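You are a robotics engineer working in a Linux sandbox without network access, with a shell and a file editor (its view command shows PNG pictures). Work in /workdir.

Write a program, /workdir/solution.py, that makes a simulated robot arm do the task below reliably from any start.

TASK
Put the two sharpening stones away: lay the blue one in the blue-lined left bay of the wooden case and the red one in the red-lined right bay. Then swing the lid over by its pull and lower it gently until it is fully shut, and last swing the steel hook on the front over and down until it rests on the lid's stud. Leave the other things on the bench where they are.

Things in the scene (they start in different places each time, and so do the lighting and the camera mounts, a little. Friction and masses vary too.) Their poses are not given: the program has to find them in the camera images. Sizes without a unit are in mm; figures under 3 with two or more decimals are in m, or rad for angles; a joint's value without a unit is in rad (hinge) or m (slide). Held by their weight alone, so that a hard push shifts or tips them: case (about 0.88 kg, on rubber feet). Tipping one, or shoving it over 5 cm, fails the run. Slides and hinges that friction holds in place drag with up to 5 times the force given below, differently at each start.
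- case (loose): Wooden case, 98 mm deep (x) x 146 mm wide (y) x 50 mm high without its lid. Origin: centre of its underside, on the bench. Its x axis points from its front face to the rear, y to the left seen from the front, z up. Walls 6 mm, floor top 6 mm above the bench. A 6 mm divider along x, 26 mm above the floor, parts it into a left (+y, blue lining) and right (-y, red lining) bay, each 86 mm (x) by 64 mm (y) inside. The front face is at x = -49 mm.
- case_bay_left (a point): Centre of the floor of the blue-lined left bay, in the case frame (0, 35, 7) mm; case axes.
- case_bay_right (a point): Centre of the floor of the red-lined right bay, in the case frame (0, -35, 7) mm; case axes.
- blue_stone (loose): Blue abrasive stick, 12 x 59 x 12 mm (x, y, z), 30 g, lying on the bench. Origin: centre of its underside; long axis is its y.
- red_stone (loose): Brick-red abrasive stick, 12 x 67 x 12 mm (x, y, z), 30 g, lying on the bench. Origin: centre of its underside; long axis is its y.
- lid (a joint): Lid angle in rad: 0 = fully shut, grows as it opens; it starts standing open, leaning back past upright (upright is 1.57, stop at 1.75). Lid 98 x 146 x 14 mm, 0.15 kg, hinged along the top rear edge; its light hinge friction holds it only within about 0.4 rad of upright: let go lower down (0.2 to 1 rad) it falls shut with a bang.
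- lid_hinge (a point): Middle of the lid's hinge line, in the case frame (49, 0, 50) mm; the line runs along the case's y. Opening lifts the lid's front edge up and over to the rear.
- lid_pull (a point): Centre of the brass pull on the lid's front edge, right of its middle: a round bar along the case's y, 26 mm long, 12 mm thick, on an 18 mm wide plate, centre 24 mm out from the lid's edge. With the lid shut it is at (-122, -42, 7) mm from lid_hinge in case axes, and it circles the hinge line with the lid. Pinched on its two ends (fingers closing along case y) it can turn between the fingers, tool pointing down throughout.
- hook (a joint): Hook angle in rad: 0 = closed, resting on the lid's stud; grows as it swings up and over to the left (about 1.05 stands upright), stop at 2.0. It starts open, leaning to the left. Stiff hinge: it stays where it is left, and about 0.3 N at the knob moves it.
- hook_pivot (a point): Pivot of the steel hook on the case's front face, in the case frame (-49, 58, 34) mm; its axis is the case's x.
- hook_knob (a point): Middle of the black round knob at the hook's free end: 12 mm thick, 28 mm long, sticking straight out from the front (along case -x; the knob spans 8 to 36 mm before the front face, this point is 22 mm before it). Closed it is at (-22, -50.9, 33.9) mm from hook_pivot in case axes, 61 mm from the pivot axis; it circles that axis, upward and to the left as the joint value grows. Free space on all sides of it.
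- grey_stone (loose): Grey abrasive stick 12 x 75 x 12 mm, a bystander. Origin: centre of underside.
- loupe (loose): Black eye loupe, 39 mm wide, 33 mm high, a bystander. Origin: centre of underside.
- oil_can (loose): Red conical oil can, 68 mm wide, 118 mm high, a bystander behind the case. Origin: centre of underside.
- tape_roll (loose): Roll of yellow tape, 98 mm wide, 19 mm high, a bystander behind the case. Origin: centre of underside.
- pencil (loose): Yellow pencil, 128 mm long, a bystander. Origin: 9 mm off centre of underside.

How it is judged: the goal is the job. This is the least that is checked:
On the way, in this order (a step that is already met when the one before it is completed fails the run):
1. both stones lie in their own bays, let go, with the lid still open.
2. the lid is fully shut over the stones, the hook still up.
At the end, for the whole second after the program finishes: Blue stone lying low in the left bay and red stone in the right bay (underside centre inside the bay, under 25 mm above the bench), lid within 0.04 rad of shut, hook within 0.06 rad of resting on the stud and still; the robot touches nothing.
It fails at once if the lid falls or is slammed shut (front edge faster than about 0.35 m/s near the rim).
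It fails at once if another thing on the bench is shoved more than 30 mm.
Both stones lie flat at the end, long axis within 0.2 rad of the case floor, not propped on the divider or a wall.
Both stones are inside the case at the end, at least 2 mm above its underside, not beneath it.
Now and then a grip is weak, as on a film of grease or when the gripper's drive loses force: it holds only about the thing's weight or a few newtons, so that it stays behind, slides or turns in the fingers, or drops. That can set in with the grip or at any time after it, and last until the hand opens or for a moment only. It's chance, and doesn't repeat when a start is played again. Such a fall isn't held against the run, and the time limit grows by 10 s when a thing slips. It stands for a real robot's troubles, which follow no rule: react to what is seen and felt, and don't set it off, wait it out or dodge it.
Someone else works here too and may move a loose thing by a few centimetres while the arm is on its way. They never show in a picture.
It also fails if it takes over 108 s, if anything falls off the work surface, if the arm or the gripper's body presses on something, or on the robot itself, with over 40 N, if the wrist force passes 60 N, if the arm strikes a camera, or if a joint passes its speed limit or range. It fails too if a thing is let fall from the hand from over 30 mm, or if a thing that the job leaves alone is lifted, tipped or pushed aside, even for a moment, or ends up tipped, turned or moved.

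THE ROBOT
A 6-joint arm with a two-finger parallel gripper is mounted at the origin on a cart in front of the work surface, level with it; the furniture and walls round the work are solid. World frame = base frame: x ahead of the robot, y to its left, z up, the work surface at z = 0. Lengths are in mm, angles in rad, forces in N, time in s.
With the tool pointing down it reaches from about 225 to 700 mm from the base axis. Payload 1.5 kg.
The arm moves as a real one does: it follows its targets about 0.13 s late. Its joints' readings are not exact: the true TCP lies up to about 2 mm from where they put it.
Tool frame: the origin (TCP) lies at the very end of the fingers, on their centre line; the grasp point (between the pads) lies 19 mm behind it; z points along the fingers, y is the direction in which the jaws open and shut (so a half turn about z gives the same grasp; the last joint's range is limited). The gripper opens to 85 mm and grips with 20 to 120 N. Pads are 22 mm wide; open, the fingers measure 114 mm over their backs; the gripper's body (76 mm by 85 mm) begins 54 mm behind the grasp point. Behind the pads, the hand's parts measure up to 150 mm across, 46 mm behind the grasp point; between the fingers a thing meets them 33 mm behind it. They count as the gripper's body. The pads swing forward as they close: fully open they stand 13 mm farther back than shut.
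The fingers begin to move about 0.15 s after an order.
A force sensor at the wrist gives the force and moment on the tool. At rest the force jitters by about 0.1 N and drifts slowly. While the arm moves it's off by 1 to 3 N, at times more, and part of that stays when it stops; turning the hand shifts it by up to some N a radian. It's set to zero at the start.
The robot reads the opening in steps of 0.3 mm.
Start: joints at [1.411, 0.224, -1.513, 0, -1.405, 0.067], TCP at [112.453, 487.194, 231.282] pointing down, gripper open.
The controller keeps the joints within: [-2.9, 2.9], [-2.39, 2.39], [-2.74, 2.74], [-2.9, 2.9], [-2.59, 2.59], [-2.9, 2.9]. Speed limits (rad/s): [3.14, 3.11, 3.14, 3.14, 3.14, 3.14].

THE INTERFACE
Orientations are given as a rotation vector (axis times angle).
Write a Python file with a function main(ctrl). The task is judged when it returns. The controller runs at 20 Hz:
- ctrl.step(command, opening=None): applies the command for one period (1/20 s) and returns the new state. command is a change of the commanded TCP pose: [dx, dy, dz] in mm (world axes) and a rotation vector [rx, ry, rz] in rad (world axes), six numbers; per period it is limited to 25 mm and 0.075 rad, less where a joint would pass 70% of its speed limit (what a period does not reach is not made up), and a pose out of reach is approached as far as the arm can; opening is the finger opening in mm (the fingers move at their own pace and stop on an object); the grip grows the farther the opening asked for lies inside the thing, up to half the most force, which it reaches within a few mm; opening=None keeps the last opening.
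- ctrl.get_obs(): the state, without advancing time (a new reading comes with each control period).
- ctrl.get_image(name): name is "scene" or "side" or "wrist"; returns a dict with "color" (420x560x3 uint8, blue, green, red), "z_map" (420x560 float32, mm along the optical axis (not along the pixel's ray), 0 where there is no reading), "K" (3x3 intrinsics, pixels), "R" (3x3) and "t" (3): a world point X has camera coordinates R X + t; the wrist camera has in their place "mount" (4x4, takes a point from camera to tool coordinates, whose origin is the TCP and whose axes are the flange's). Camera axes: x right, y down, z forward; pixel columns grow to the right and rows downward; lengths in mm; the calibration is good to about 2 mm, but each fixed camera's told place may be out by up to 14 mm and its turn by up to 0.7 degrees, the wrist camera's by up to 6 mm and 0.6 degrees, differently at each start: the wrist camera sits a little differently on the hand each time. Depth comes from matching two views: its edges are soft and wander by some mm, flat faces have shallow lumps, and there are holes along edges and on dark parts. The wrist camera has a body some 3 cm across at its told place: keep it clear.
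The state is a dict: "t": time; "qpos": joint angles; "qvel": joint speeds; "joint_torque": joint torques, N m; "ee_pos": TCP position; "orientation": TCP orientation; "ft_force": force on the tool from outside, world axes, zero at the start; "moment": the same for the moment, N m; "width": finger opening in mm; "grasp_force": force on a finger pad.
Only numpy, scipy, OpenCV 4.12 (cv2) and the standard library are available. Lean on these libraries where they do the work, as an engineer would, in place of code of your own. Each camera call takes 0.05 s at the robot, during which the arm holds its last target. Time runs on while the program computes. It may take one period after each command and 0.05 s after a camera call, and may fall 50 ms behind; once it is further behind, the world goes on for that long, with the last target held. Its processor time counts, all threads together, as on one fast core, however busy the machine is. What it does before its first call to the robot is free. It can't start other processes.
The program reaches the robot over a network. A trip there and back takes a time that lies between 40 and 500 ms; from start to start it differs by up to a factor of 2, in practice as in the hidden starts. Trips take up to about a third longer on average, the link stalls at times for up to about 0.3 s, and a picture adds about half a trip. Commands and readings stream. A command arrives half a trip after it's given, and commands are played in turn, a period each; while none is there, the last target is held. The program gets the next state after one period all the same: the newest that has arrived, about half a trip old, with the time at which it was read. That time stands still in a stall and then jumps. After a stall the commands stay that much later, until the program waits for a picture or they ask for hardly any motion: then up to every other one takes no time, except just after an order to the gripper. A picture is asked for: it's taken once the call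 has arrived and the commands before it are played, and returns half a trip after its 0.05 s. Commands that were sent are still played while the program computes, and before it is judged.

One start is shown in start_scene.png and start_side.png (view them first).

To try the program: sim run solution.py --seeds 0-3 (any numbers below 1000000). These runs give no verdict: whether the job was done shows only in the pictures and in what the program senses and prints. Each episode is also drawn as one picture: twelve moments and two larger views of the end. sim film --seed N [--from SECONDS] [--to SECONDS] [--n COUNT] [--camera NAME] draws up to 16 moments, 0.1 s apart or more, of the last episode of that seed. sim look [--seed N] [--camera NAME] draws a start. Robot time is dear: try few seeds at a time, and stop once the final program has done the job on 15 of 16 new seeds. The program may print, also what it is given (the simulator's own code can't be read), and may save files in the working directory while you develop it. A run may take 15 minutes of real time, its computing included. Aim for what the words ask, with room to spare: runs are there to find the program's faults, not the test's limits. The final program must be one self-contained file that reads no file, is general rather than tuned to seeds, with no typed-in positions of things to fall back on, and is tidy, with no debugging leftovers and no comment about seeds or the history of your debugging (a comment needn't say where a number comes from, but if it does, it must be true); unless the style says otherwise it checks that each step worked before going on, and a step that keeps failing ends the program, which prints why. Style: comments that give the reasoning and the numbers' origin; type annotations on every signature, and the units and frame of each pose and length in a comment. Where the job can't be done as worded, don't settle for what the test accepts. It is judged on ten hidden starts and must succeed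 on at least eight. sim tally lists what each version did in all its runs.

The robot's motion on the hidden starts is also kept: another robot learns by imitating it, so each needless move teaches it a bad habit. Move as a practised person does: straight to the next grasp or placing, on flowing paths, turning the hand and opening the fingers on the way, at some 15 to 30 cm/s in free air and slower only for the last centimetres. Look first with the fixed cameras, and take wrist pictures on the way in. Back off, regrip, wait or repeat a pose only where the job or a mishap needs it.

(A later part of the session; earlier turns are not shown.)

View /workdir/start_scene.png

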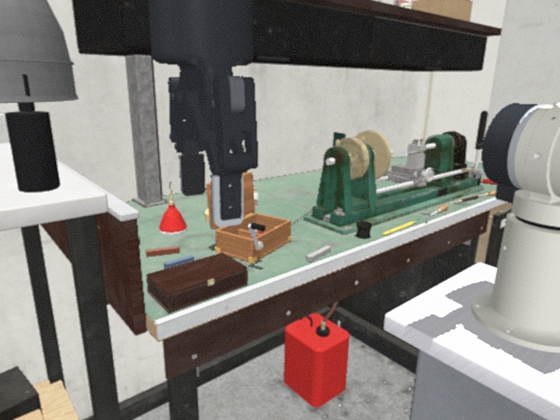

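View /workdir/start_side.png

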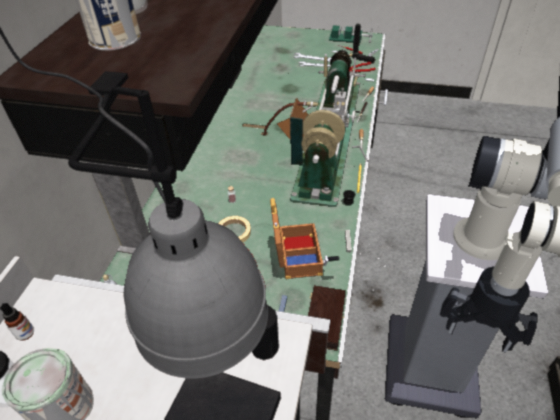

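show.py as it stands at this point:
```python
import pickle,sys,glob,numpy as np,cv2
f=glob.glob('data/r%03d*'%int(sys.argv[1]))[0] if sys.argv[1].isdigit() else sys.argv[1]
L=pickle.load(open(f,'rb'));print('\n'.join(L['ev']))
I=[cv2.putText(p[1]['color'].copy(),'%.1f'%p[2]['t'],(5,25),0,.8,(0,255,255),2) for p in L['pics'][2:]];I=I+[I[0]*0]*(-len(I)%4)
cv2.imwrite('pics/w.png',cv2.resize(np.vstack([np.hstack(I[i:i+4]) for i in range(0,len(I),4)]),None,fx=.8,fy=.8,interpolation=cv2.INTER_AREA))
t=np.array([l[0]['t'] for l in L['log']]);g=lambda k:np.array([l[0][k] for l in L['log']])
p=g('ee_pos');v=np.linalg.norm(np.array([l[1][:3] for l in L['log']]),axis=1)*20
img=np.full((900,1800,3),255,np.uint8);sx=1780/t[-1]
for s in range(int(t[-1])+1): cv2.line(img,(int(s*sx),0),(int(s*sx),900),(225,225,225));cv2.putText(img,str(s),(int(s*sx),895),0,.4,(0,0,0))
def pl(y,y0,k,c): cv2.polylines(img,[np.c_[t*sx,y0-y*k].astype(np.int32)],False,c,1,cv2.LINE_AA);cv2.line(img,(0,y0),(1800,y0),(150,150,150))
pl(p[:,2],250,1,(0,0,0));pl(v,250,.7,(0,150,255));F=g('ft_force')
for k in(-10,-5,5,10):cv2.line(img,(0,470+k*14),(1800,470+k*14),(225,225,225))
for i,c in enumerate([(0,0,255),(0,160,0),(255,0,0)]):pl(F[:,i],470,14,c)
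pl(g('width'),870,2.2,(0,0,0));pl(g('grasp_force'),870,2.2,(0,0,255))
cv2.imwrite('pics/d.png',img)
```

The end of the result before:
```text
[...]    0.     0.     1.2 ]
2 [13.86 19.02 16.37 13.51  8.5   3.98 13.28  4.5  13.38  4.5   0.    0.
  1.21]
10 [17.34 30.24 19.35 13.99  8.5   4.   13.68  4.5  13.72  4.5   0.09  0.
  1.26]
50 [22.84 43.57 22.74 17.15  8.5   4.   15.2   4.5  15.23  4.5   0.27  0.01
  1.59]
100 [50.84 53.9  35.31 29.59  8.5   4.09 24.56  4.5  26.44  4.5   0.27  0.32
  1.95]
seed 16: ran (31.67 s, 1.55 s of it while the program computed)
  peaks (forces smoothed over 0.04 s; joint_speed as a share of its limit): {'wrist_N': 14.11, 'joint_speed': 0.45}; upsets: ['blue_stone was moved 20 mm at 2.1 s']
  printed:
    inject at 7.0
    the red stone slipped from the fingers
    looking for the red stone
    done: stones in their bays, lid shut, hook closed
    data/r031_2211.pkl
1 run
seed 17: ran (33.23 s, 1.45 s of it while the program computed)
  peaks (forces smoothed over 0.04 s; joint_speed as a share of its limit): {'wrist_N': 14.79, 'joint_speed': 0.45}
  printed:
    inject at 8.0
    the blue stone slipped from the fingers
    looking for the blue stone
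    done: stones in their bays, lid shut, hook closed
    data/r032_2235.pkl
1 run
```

```bash
cd /workdir; python3 show.py 32 | sed -n 9,16p; python3 show.py 31 | sed -n 9,16p; sim run solution.py --seeds 100-107
```

View /workdir/pics/w.png

```text
  3.3 plan_grasp gap 50 [499.42 338.59   6.02   1.64   0.27]
  3.3 plan_opening  46.000
  8.2 fit_case  case 499.1 137.6 yaw 0.165 lid 1.669
  8.2 find_held_stone blue None
 10.8 fit_case  case 497.7 139.2 yaw 0.170 lid 1.673
 10.8 find_stone blue [482.1 178.2  12.7] h3.14 s-0.00
 10.8 plan_grasp gap 24 [576.22 324.49   5.89   1.63   0.27]
 13.2 find_stone red [576.6 323.8   6.4] h1.62 s0.00
  2.9 plan_grasp gap 18 [504.69 325.49   5.87   1.71   0.27]
  2.9 plan_opening  46.000
  9.4 fit_case  case 489.5 155.0 yaw 0.164 lid 1.739
  9.4 find_stone red [485.6 135.9  12.8] h0.02 s0.02
  9.4 plan_grasp gap 40 [587.31 348.2    5.9    1.81   0.27]
 12.0 find_stone blue [587.5 347.9   6.5] h1.81 s0.00
 12.0 plan_grasp gap 40 [587.45 347.92   5.94   1.81   0.27]
 12.0 plan_opening  46.000
seed 100: ran (30.29 s, 0.89 s of it while the program computed)
  peaks (forces smoothed over 0.04 s; joint_speed as a share of its limit): {'wrist_N': 12.71, 'joint_speed': 0.47}
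  printed:
    done: stones in their bays, lid shut, hook closed
seed 101: ran (32.51 s, 0.97 s of it while the program computed)
  peaks (forces smoothed over 0.04 s; joint_speed as a share of its limit): {'wrist_N': 17.55, 'joint_speed': 0.38}
  printed:
    done: stones in their bays, lid shut, hook closed
seed 102: ran (31.09 s, 1.12 s of it while the program computed)
  peaks (forces smoothed over 0.04 s; joint_speed as a share of its limit): {'wrist_N': 14.38, 'joint_speed': 0.42}; upsets: ['blue_stone was moved 26 mm at 2.4 s']
  printed:
    done: stones in their bays, lid shut, hook closed
seed 103: ran (31.83 s, 1.15 s of it while the program computed)
  peaks (forces smoothed over 0.04 s; joint_speed as a share of its limit): {'wrist_N': 13.56, 'joint_speed': 0.4}; upsets: ['blue_stone was moved 18 mm at 2.5 s']
  printed:
    done: stones in their bays, lid shut, hook closed
seed 104: ran (31.55 s, 0.73 s of it while the program computed)
  peaks (forces smoothed over 0.04 s; joint_speed as a share of its limit): {'wrist_N': 18.19, 'joint_speed': 0.43}
  printed:
    done: stones in their bays, lid shut, hook closed
seed 105: ran (33.39 s, 1.4 s of it while the program computed)
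  peaks (forces smoothed over 0.04 s; joint_speed as a share of its limit): {'wrist_N': 20.28, 'joint_speed': 0.44}; upsets: ['blue_stone was moved 29 mm at 2.8 s']
  printed:
    done: stones in their bays, lid shut, hook closed
seed 106: ran (31.5 s, 1.07 s of it while the program computed)
  peaks (forces smoothed over 0.04 s; joint_speed as a share of its limit): {'wrist_N': 14.0, 'joint_speed': 0.42}
  printed:
    done: stones in their bays, lid shut, hook closed
seed 107: ran (31.78 s, 1.03 s of it while the program computed)
  peaks (forces smoothed over 0.04 s; joint_speed as a share of its limit): {'wrist_N': 13.26, 'joint_speed': 0.41}
  printed:
    done: stones in their bays, lid shut, hook closed
seed 100 drawn, picture: /workdir/pics/film_41_100.png
seed 101 drawn, picture: /workdir/pics/film_41_101.png
seed 102 drawn, picture: /workdir/pics/film_41_102.png
seed 103 drawn, picture: /workdir/pics/film_41_103.png
seed 104 drawn, picture: /workdir/pics/film_41_104.png
seed 105 drawn, picture: /workdir/pics/film_41_105.png
seed 106 drawn, picture: /workdir/pics/film_41_106.png
seed 107 drawn, picture: /workdir/pics/film_41_107.png
8 run
```

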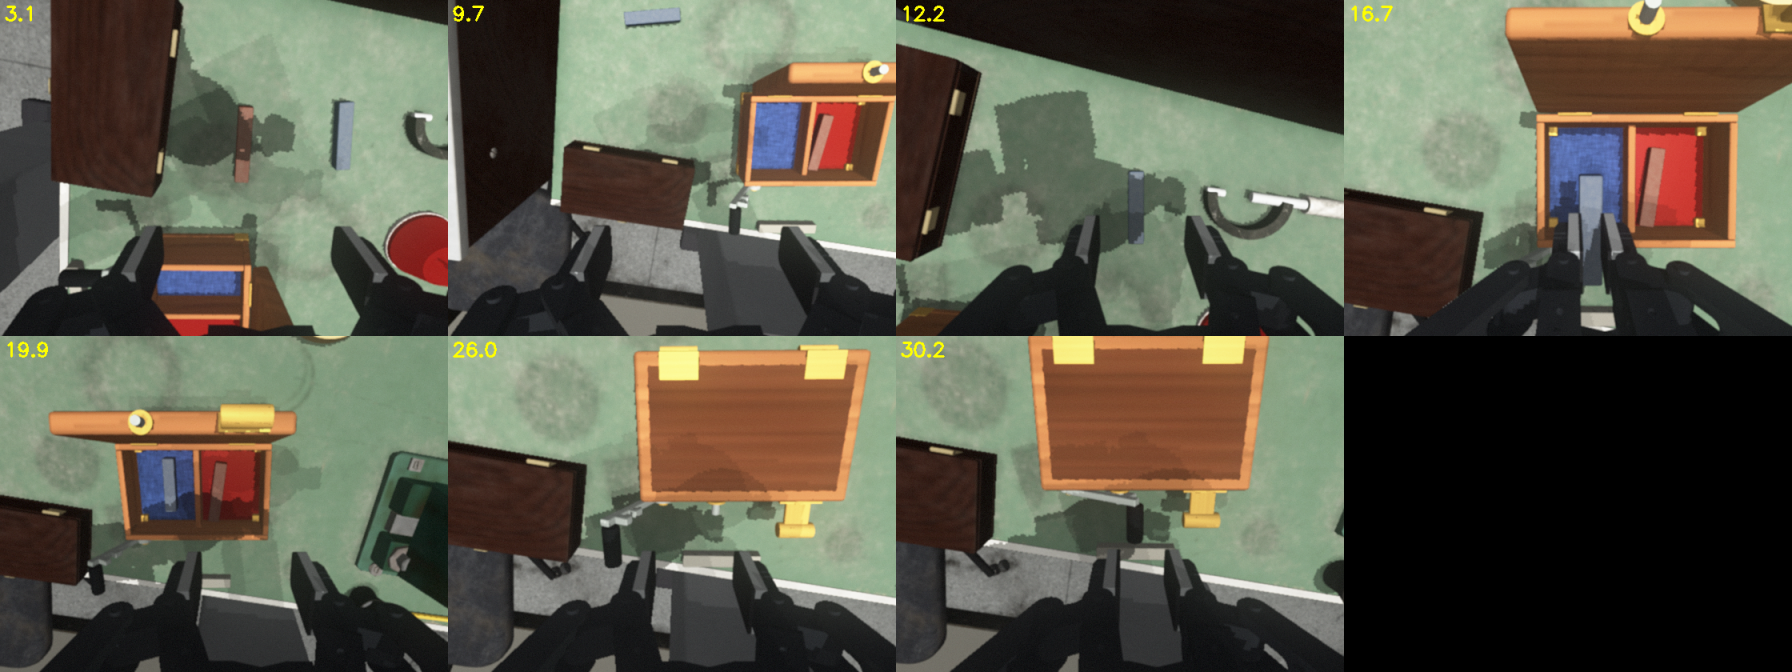

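```bash
cd /workdir; sim run solution.py --seeds 108-115 | grep -v drawn; python3 - <<'E'
import cv2,glob,numpy as np
T=[]
for s in range(100,116):
    im=cv2.imread(sorted(glob.glob('pics/film_*_%d.png'%s))[-1]);t=cv2.resize(im[675:,:600],(440,330),interpolation=cv2.INTER_AREA);cv2.putText(t,str(s),(5,320),0,.8,(0,255,255),2);T.append(t)
cv2.imwrite('pics/w.png',np.vstack([np.hstack(T[i:i+4]) for i in range(0,16,4)]))
E
sim tally | tail -8
```

View /workdir/pics/w.png

View /workdir/pics/film_41_105.png

```text
seed 108: ran (31.8 s, 1.32 s of it while the program computed)
  peaks (forces smoothed over 0.04 s; joint_speed as a share of its limit): {'wrist_N': 16.85, 'joint_speed': 0.4}; upsets: ['blue_stone was moved 27 mm at 2.4 s']
  printed:
    done: stones in their bays, lid shut, hook closed
seed 109: ran (32.42 s, 1.58 s of it while the program computed)
  peaks (forces smoothed over 0.04 s; joint_speed as a share of its limit): {'wrist_N': 16.01, 'joint_speed': 0.44}
  printed:
    done: stones in their bays, lid shut, hook closed
seed 110: ran (32.35 s, 1.43 s of it while the program computed)
  peaks (forces smoothed over 0.04 s; joint_speed as a share of its limit): {'wrist_N': 16.62, 'joint_speed': 0.4}
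  printed:
    done: stones in their bays, lid shut, hook closed
seed 111: ran (32.47 s, 2.02 s of it while the program computed)
  peaks (forces smoothed over 0.04 s; joint_speed as a share of its limit): {'wrist_N': 15.25, 'joint_speed': 0.41}
  printed:
    done: stones in their bays, lid shut, hook closed
seed 112: ran (33.17 s, 1.19 s of it while the program computed)
  peaks (forces smoothed over 0.04 s; joint_speed as a share of its limit): {'wrist_N': 18.78, 'joint_speed': 0.46}
  printed:
    done: stones in their bays, lid shut, hook closed
seed 113: ran (31.67 s, 0.97 s of it while the program computed)
  peaks (forces smoothed over 0.04 s; joint_speed as a share of its limit): {'wrist_N': 17.43, 'joint_speed': 0.37}
  printed:
    done: stones in their bays, lid shut, hook closed
seed 114: ran (31.17 s, 1.18 s of it while the program computed)
  peaks (forces smoothed over 0.04 s; joint_speed as a share of its limit): {'wrist_N': 16.0, 'joint_speed': 0.42}
  printed:
    done: stones in their bays, lid shut, hook closed
seed 115: ran (31.8 s, 1.13 s of it while the program computed)
  peaks (forces smoothed over 0.04 s; joint_speed as a share of its limit): {'wrist_N': 14.9, 'joint_speed': 0.36}
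  printed:
    done: stones in their bays, lid shut, hook closed
8 run
version 8, dev.py: 6 runs, on seeds 6-11; peak wrist force 25 N, highest fall 2 mm, largest shift of a thing to be left alone 0 mm
version 9, devi_12.py: 1 runs, on seeds 12; peak wrist force 17 N, highest fall 83 mm, largest shift of a thing to be left alone 0 mm
version 10, devi_13.py: 1 runs, on seeds 13; peak wrist force 15 N, highest fall 38 mm, largest shift of a thing to be left alone 0 mm
version 11, devi_14.py: 1 runs, on seeds 14; peak wrist force 13 N, highest fall 28 mm, largest shift of a thing to be left alone 0 mm
version 12, devi_15.py: 1 runs, on seeds 15; peak wrist force 25 N, highest fall 0 mm, largest shift of a thing to be left alone 0 mm
version 13, devi_16.py: 1 runs, on seeds 16; peak wrist force 14 N, highest fall 35 mm, largest shift of a thing to be left alone 0 mm
version 14, devi_17.py: 1 runs, on seeds 17; peak wrist force 15 N, highest fall 32 mm, largest shift of a thing to be left alone 0 mm
version 15, solution.py as it stands: 16 runs, on seeds 100-115; peak wrist force 20 N, highest fall 3 mm, largest shift of a thing to be left alone 0 mm
```

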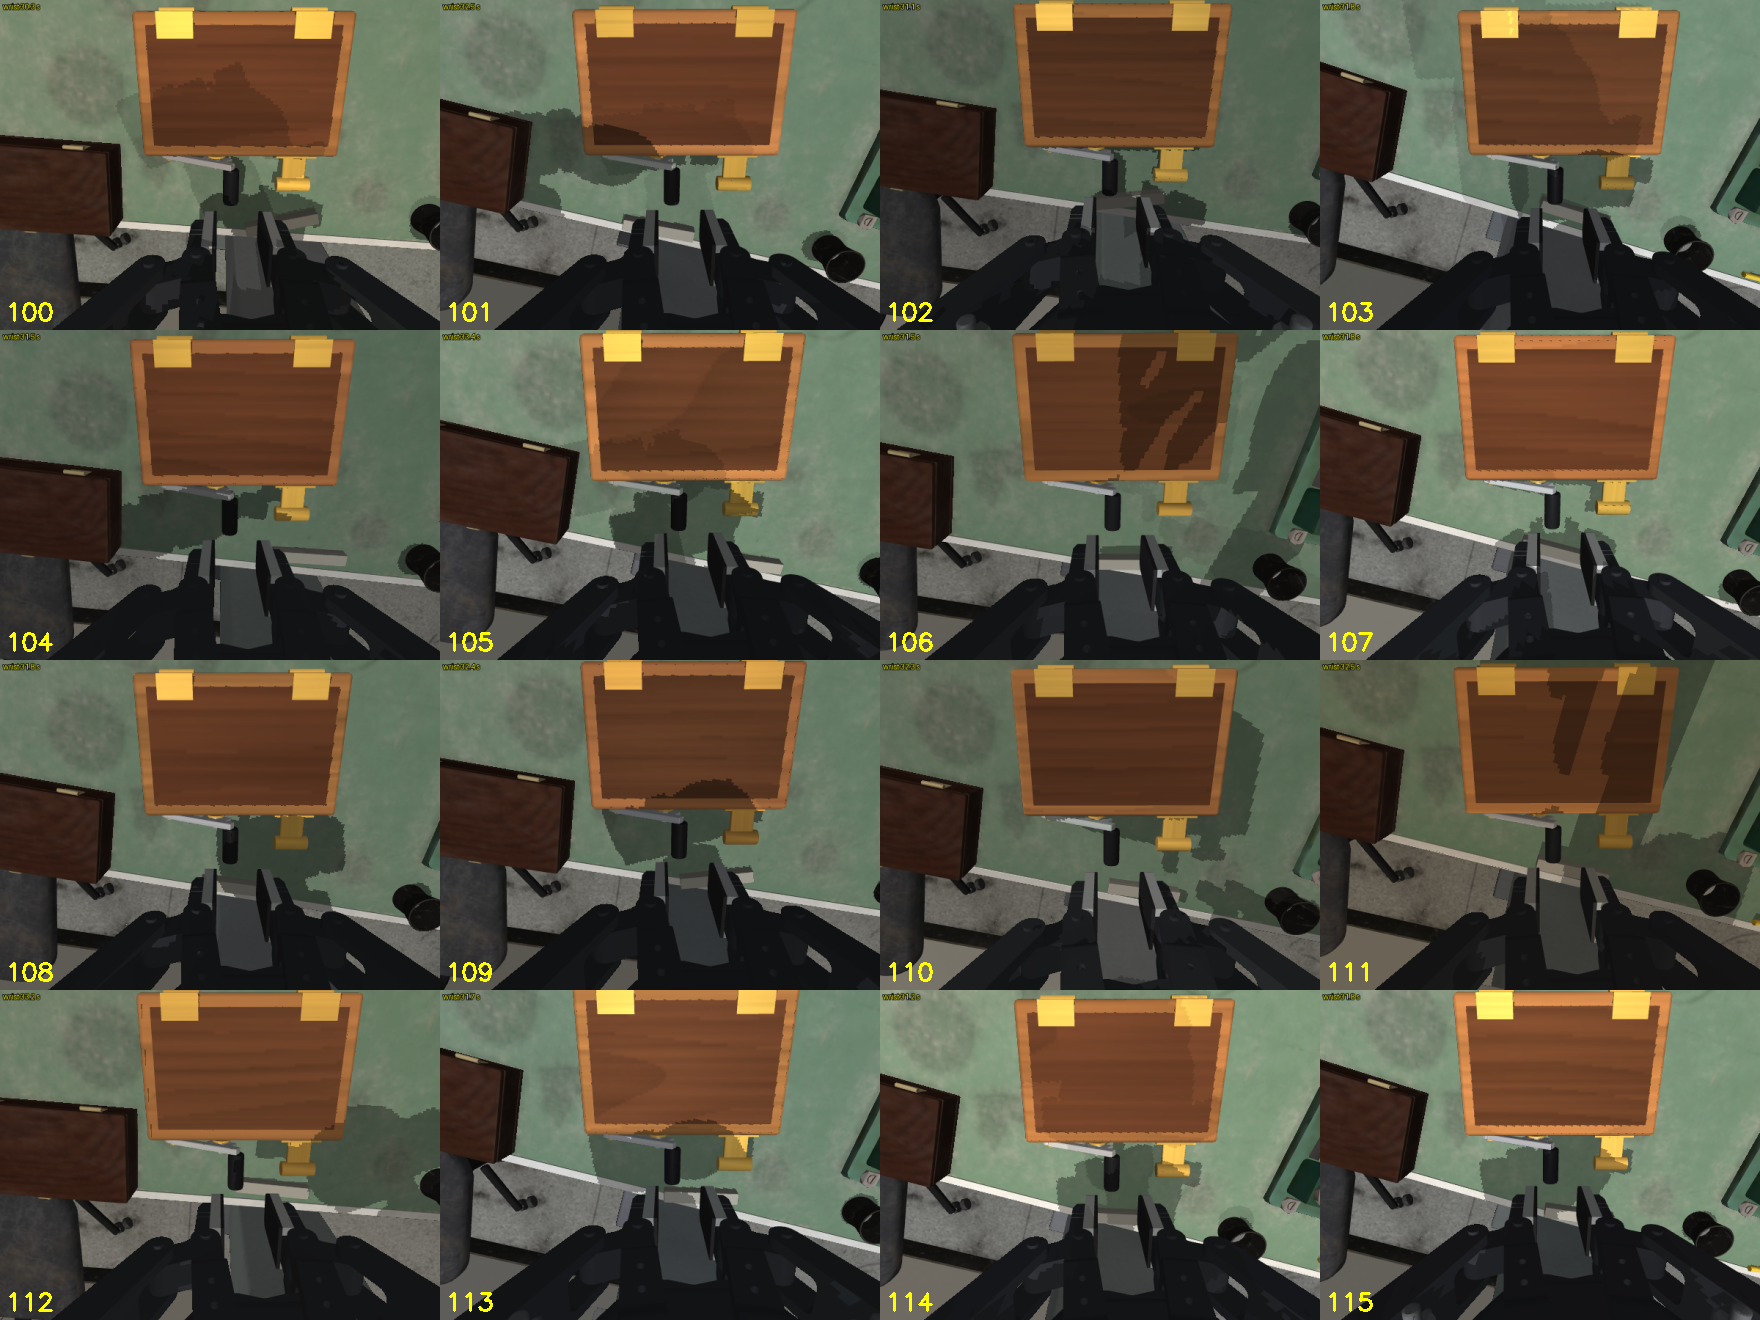

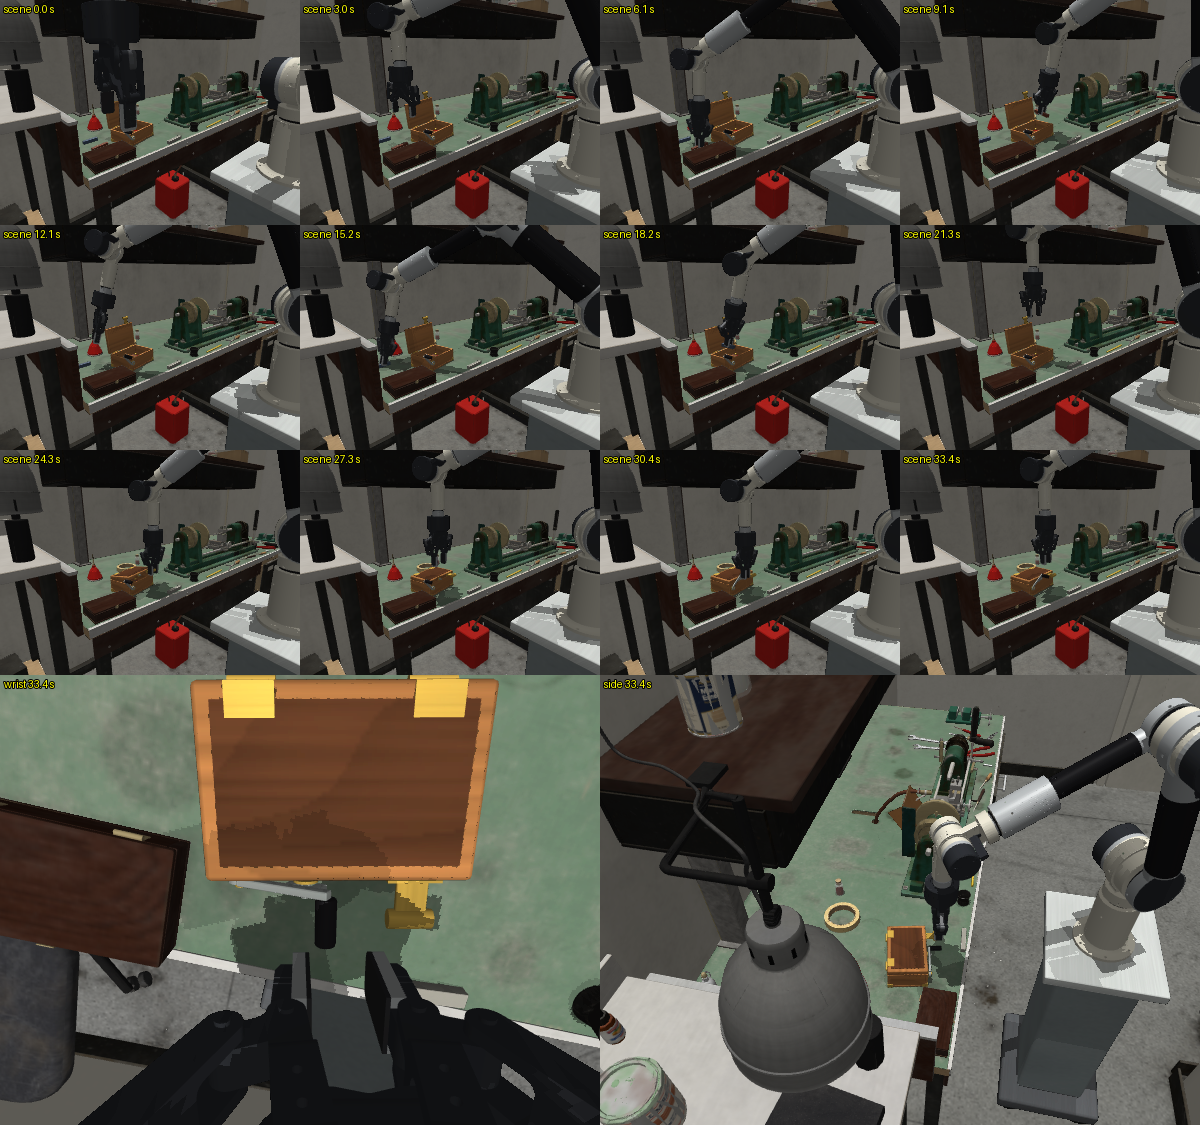

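```bash
cd /workdir; sim tally | head -9; python3 - <<'E'
import ast,re
s=open('solution.py').read();t=ast.parse(s)
for f in ast.walk(t):
    if isinstance(f,ast.FunctionDef) and (f.returns is None or any(a.annotation is None and a.arg!='self' for a in f.args.args)):print('unannotated',f.name)
names=[n.name for n in ast.walk(t) if isinstance(n,(ast.FunctionDef,ast.ClassDef))]+re.findall(r'^([A-Z_]+) =',s,re.M)+[a.asname or a.name for n in t.body if isinstance(n,(ast.Import,ast.ImportFrom)) for a in n.names]
print('unused',[n for n in names if len(re.findall(r'\b'+n+r'\b',s))<2],re.findall(r'seed|open\(|pickle',s),len(s.splitlines()))
E
mkdir -p dev && mv data *.sh $(ls *.py | grep -v '^solution.py$') dev/; rm -rf __pycache__; ls
```

```text
versions 1-3: 13 runs
version 4, dev.py: 1 runs, on seeds 0; peak wrist force 10 N, highest fall 0 mm, largest shift of a thing to be left alone 0 mm
version 5, dev.py: 1 runs, on seeds 0; peak wrist force 23 N, highest fall 0 mm, largest shift of a thing to be left alone 0 mm
version 6, dev.py: 2 runs, on seeds 0-1; peak wrist force 15 N, highest fall 2 mm, largest shift of a thing to be left alone 0 mm
version 7, dev.py: 4 runs, on seeds 2-5; peak wrist force 14 N, highest fall 1 mm, largest shift of a thing to be left alone 0 mm
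version 8, dev.py: 6 runs, on seeds 6-11; peak wrist force 25 N, highest fall 2 mm, largest shift of a thing to be left alone 0 mm
version 9, devi_12.py: 1 runs, on seeds 12; peak wrist force 17 N, highest fall 83 mm, largest shift of a thing to be left alone 0 mm
version 10, devi_13.py: 1 runs, on seeds 13; peak wrist force 15 N, highest fall 38 mm, largest shift of a thing to be left alone 0 mm
version 11, devi_14.py: 1 runs, on seeds 14; peak wrist force 13 N, highest fall 28 mm, largest shift of a thing to be left alone 0 mm
unused ['main'] [] 928
dev
pics
solution.py
start_scene.png
start_side.png
```

```bash
cd /workdir; grep -oE "def \w+" solution.py | sort | uniq -d; sed -n '1,410p' solution.py | sed -n '140,410p'
```

```text
def __init__
def look
def lost
def residuals
        return np.minimum(box_distance(local, BODY_BOXES),
                          box_distance((local - HINGE) @ turn("y", self.lid), LID_BOX))


def pull_at(lid: float) -> Array:
    """Centre of the pull (case frame) at a lid angle."""
    return HINGE + turn("y", lid) @ PULL_SHUT


def knob_at(hook: float) -> Array:
    """Centre of the knob (case frame) at a hook angle."""
    return HOOK_PIVOT + turn("x", -hook) @ KNOB_SHUT


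@dataclass(frozen=True)
class Stone:
    """A stone's centre (mm) and unit long axis, in the world frame unless said otherwise."""
    centre: Array
    axis: Array

    def lies_in_bay(self, name: str, case: Case) -> bool:
        """Is it flat on its own bay's floor?  Propped on the divider it would slope by 0.35 rad."""
        local = case.to_case(self.centre) - (0, BAY_Y[name], FLOOR_Z + STONE_SIDE / 2)
        return bool(np.all(np.abs(local) < (*BAY_HALF, 5.0)) and abs(self.axis[2]) < 0.15)


# ---------------------------------------------------------------------------- perception

class View:
    """One picture as a coloured point cloud in the world frame, levelled on the bench."""

    def __init__(self, color: Array, points: Array, valid: Array, eye: Array, pivot: Array) -> None:
        """All in world mm.  eye is the camera's place; levelling turns about pivot, the place known best."""
        color = cv2.GaussianBlur(color, (3, 3), 0)
        blue, green, red = cv2.split(color.astype(np.int16))
        reach = np.hypot(points[..., 0], points[..., 1])
        self.green = (green > red + 4) & (green > blue + 4)
        bench = valid & self.green & (np.abs(points[..., 2]) < 30) & (reach < 900)
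        if bench.sum() < 1000:
            raise Failure("the bench is not in the picture")
        sample = thin(points[bench], 800) - pivot
        slope_x, slope_y, depth = least_squares(
            lambda p: sample[:, :2] @ p[:2] + p[2] - sample[:, 2], [0, 0, -pivot[2]], loss="cauchy").x
        level = Rotation.from_rotvec([-slope_y, slope_x, 0]).as_matrix()
        self.bench_z = pivot[2] + depth     # where the bench seemed to be before levelling
        self.points = (points - pivot) @ level.T + (pivot[0], pivot[1], -depth)
        self.eye = level @ (eye - pivot) + (pivot[0], pivot[1], -depth)
        self.valid = valid

        # The light's tint varies, so colours are balanced to make the bench the green it is in plain light.
        seen = np.median(thin(color[bench], 800), axis=0)
        balanced = cv2.transform(color, np.diag(np.array([122.0, 145.0, 122.0]) / seen))
        hue, saturation, value = cv2.split(cv2.cvtColor(balanced, cv2.COLOR_BGR2HSV).astype(np.int16))
        hue = (hue + 30) % 180 - 30     # red in one piece around 0
        # Hues (OpenCV's, 0 to 180) as measured in wrist pictures: wood 13, linings 110 and 1,
        # stones 107 and 8.  Glare washes saturation out, so it only rules out greys, and shape
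        # and height tell things of like hue apart.
        lit = valid & (value > 42)
        bluish = lit & (np.abs(hue - 110) < 14)
        self.wood = (value > 42) & (hue > 9) & (hue < 18) & (saturation > 75)     # with or without depth
        self.lining = {"blue": bluish & (saturation > 60), "red": lit & (np.abs(hue) < 5) & (saturation > 90)}
        self.stone = {"blue": bluish & (saturation > 22),
                      "red": lit & (hue > 2) & (hue < np.where(saturation < 110, 16, 12)) & (saturation > 50)}
        self.value = value


def unproject(image: dict) -> Array:
    """Camera-frame point of every pixel; one without a reading still gets a point on its ray."""
    depth, intrinsics = np.maximum(image["z_map"], 1), image["K"]
    rows, columns = np.indices(depth.shape)
    return np.dstack([(columns - intrinsics[0, 2]) / intrinsics[0, 0] * depth,
                      (rows - intrinsics[1, 2]) / intrinsics[1, 1] * depth, depth])


def trusted(depth: Array) -> Array:
    """Pixels with a depth reading that is not smeared across a jump from near to far."""
    kernel = np.ones((3, 3), np.uint8)
    spread = cv2.dilate(depth, kernel) - cv2.erode(np.where(depth > 0, depth, np.inf), kernel)
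    return (depth > 0) & (spread < 10 + 0.03 * depth)


def fixed_view(image: dict) -> View:
    """A fixed camera's picture; across the bench it stays off by up to the told 14 mm or so."""
    points = (unproject(image) - image["t"]) @ image["R"]
    eye = -image["t"] @ image["R"]
    return View(image["color"], points, trusted(image["z_map"]), eye, eye)


def peak(values: Array) -> float:
    """The commonest value: where a flat face lies among scattered points."""
    if len(values) < 30:
        raise Failure("the finger pads are not in the wrist picture")
    counts, edges = np.histogram(values, np.arange(values.min() - 1, values.max() + 1, 0.2))
    return float(edges[gaussian_filter1d(counts.astype(float), 2).argmax()] + 0.1)


def mount_error(points: Array, width: float) -> Array:
    """How far the wrist cloud (tool frame) is shifted, told from the wide-open pads in it."""
    points = points[(np.abs(points[:, 0]) < 22) & (np.abs(np.abs(points[:, 1]) - width / 2) < 18)]
    pads = points[np.abs(points[:, 2] - PAD_ROOT_OPEN - 18) < 9]
    y = (peak(pads[pads[:, 1] < 0, 1]) + peak(pads[pads[:, 1] > 0, 1])) / 2     # the gripping faces
    behind_face = np.abs(pads[:, 1] - y) - width / 2
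    x = peak(pads[(behind_face > 1.5) & (behind_face < 5), 0])                  # the edges facing the camera
    behind_face = np.abs(points[:, 1] - y) - width / 2
    root = ((behind_face > 1) & (behind_face < 3.5) & (np.abs(points[:, 0] - x + 8) < 6)
            & (np.abs(points[:, 2] - PAD_ROOT_OPEN) < 10))
    return np.array([x - PAD_HALF_WIDTH, y, peak(points[root, 2]) - PAD_ROOT_OPEN])


def patches(mask: Array) -> list[Array]:
    """Masks of the largest connected parts of a pixel mask, largest first."""
    _, labels, stats, _ = cv2.connectedComponentsWithStats(mask.astype(np.uint8))
    areas = stats[1:, cv2.CC_STAT_AREA]
    return [labels == i + 1 for i in np.argsort(-areas)[:6] if areas[i] >= 25]


def grow(mask: Array, pixels: int) -> Array:
    """A pixel mask widened all round."""
    return cv2.dilate(mask.astype(np.uint8), np.ones((2 * pixels + 1,) * 2, np.uint8)) > 0


def find_case(view: View) -> Case:
    """The open case, without a prior: its two linings lie side by side along its y."""
    low = np.abs(view.points[..., 2] - FLOOR_Z) < 8
    blues, reds = ([np.median(view.points[patch], axis=0) for patch in patches(view.lining[name] & low)]
                   for name in ("blue", "red"))
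    for blue, red in product(blues, reds):
        left = blue - red
        if abs(np.linalg.norm(left) - (BAY_Y["blue"] - BAY_Y["red"])) < 20:
            x, y, _ = (blue + red) / 2
            case = fit_case(view, Case(x, y, np.arctan2(-left[0], left[1]), LID_STOP))
            if case is not None:
                return case
    raise Failure("the case is not to be found in the picture")


def fit_case(view: View, prior: Case, lid_moved: bool = False) -> Optional[Case]:
    """Fit the case's model, from a prior up to some cm off; None if the picture does not bear it out."""
    def nearby(mask: Array, low: float, high: float, count: int) -> Array:
        points = view.points[mask]
        near = np.hypot(points[:, 0] - prior.x, points[:, 1] - prior.y) < 150
        return thin(points[near & (points[:, 2] > low) & (points[:, 2] < high)], count)

    wood = nearby(view.wood & view.valid, 15, 160, 700)
    if len(wood) < 300:
        return None
    linings = {name: nearby(mask, 2, 11, 100) for name, mask in view.lining.items()}

    def residuals(values: Array, solid: bool) -> Array:
        case = Case(*values)
        parts = [np.maximum(case.distance(wood), 0 if solid else -np.inf)]
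        for name, points in linings.items():
            beyond = np.abs(case.to_case(points)[:, :2] - (0, BAY_Y[name])) - BAY_HALF
            parts.append(np.maximum(beyond, 0).max(axis=1))
        # A weak pull to the prior settles whatever the picture leaves open.
        parts.append((values - (prior.x, prior.y, prior.yaw, prior.lid)) * (0.1, 0.1, 15, 5))
        return np.concatenate(parts)

    def misfit(lid: float) -> float:
        return float(np.minimum(np.abs(replace(prior, lid=lid).distance(thin(wood, 200))), 25).sum())

    if lid_moved:   # it may stand at any angle, too far off for a local fit
        prior = replace(prior, lid=min(np.linspace(0, LID_STOP, 15), key=misfit))
    # Treating the walls as solid keeps the coarse passes from matching an inner face to an outer one.
    values = start = np.array([prior.x, prior.y, prior.yaw, prior.lid])
    for scale, solid, lid_play in ((10.0, True, 0.01), (3.0, True, 0.06), (1.0, False, 0.12)):
        play = np.array([80, 80, 0.6, lid_play])
        values = least_squares(residuals, values, bounds=(start - play, start + play), args=(solid,),
                               loss="cauchy", f_scale=scale, x_scale=(1, 1, 0.015, 0.015), ftol=1e-3, max_nfev=20).x
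        if values[3] < 0.1:
            return fit_shut_case(view, Case(*values))
    case = Case(*values)
    return case if np.mean(np.abs(case.distance(wood)) < 3) > 0.5 else None


def fit_shut_case(view: View, rough: Case) -> Case:
    """Refine a case whose lid is down: its flat top says little in depth, so its outline is fitted."""
    outline = view.wood & grow(~view.wood, 1) & grow(view.green, 2)
    rays = thin(view.points[outline], 600) - view.eye
    # An outline ray grazes the walls at some height between the bench and the lid's rounded edge.
    heights = np.linspace(0, RIM_Z + 12, 10)[:, None, None]
    crossings = view.eye + rays * (heights - view.eye[2]) / rays[:, 2:]

    def residuals(values: Array) -> Array:
        outside = (np.abs(Case(*values, 0).to_case(crossings)[..., :2]) - CASE_HALF).max(axis=2)
        return outside.min(axis=0) + 0.6    # the last wood pixel lies about one pixel inside the edge

    values = np.array([rough.x, rough.y, rough.yaw])
    near = np.abs(residuals(values)) < 15
    if near.sum() < 30:
        return rough
    for scale in (4.0, 0.7):
        values = least_squares(lambda v: residuals(v)[near], values, loss="cauchy", f_scale=scale,
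                               x_scale=(1, 1, 0.015)).x
    top = Case(*values, 0).to_case(thin(view.points[view.valid], 20000))
    top = top[(np.abs(top[:, :2]) < CASE_HALF - 14).all(axis=1) & (top[:, 2] > RIM_Z)]
    return Case(*values, -np.polyfit(top[:, 0], top[:, 2], 1)[0]) if len(top) > 100 else rough


def fit_stick(points: Array) -> tuple[Stone, Array]:
    """A stone from points on its upper faces, and how far they reach along it from its centre."""
    axis = np.linalg.svd(points - points.mean(axis=0), full_matrices=False)[2][0]
    across = np.cross((0, 0, 1), axis)
    across /= np.linalg.norm(across)
    frame = np.array([axis, across, np.cross(axis, across)])
    local = points @ frame.T
    face = local[local[:, 2] > np.percentile(local[:, 2], 75) - 2.5]
    centre = np.array([middle(local[:, 0]), middle(face[:, 1]), np.median(face[:, 2]) - STONE_SIDE / 2])
    return Stone(centre @ frame, axis), local[:, 0] - centre[0]


def find_stone(view: View, name: str, case: Case, rough: bool = False) -> Optional[Stone]:
    """The named stone: a patch of its hue and shape that stands clear of bench and case.

    A rough search takes a half-hidden stone too.  Scraps of dark furniture would pass for that,
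    so it keeps to bright patches lying on the bench.
    """
    mask = view.stone[name] & (view.points[..., 2] > 4) & (view.points[..., 2] < 90)
    if rough:
        mask &= (view.value > 75) & (view.points[..., 2] < 20)
    points = view.points[mask]
    local = case.to_case(points)
    on_floor = (np.abs(local[:, :2]) < CASE_HALF).all(axis=1) & (local[:, 2] < FLOOR_Z + 5)
    mask[mask] = ~on_floor & (case.distance(points) > 2.5) & (np.linalg.norm(local, axis=1) < 330)
    for patch in patches(mask):
        points = thin(view.points[patch], 600)
        stone, along = fit_stick(points)
        excess = np.ptp(np.percentile(along, [1, 99])) - STONE_LENGTH[name]
        radius = np.linalg.norm(np.cross(points - stone.centre, stone.axis), axis=1)
        if not (-30 < excess < 20 if rough else -16 < excess < 8) or np.percentile(radius, 80) > STONE_SIDE:
            continue
        if rough or np.all(np.abs(case.to_case(stone.centre)[:2]) < CASE_HALF):
            return stone
        # Outside the case, edges of other things look alike.  But a stone is whole in the picture and
        # stands proud on all sides; and if it lies on top of something, it is the brighter of the two.
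        if patch[:, :3].any() or patch[:, -3:].any() or patch[:3].any():
            continue
        ring = grow(patch, 7) & ~grow(patch, 4) & view.valid
        ground = ring & (view.points[..., 2] < stone.centre[2] + 1)
        if stone.centre[2] < 3.5 or ground.sum() <= 0.65 * ring.sum():
            continue
        if stone.centre[2] < 16 or np.median(view.value[patch]) > 0.6 * np.median(view.value[ground]):
            return stone
    return None


def find_held_stone(view: View, name: str, hand: Array) -> Optional[Stone]:
    """The stone between the pads, in the tool frame.  Its end on the camera's side is always in view."""
    points = hand_rotation(hand).inv().apply(view.points[view.stone[name]] - hand[:3])
    points = points[(np.abs(points[:, 1]) < 5) & (np.linalg.norm(points, axis=1) < 65)]
    if len(points) < 100:
        return None
    upright = np.array([1, -1, -1])     # a half turn about x, so that z points up as in the world
    stone, along = fit_stick(thin(points, 600) * upright)
    sign = np.sign(stone.axis[0])
    centre = stone.centre + sign * stone.axis * (np.percentile(sign * along, 99.5) - STONE_LENGTH[name] / 2)
    if np.linalg.norm(np.cross(centre - (0, 0, 8), stone.axis)) > 15:   # it misses the pads: it is falling
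        return None
    return Stone(centre * (1, 0, -1), sign * stone.axis * (1, 0, -1))


def find_hook(view: View, case: Case) -> Optional[float]:
    """The hook's angle, from the black points on the circle its knob runs along."""
    points = case.to_case(view.points[view.valid & (view.value < 70)]) - HOOK_PIVOT
    radius = np.hypot(points[:, 1], points[:, 2])
    angle = np.arctan2(points[:, 2], -points[:, 1]) - np.arctan2(KNOB_SHUT[2], -KNOB_SHUT[1])
    on_knob = ((np.abs(points[:, 0] - KNOB_SHUT[0]) < 11) & (np.abs(radius - np.hypot(*KNOB_SHUT[1:])) < 10)
               & (angle > -0.15) & (angle < HOOK_STOP + 0.15))
    if on_knob.sum() < 30:
        return None
    surface = thin(points[on_knob], 400) + HOOK_PIVOT
```

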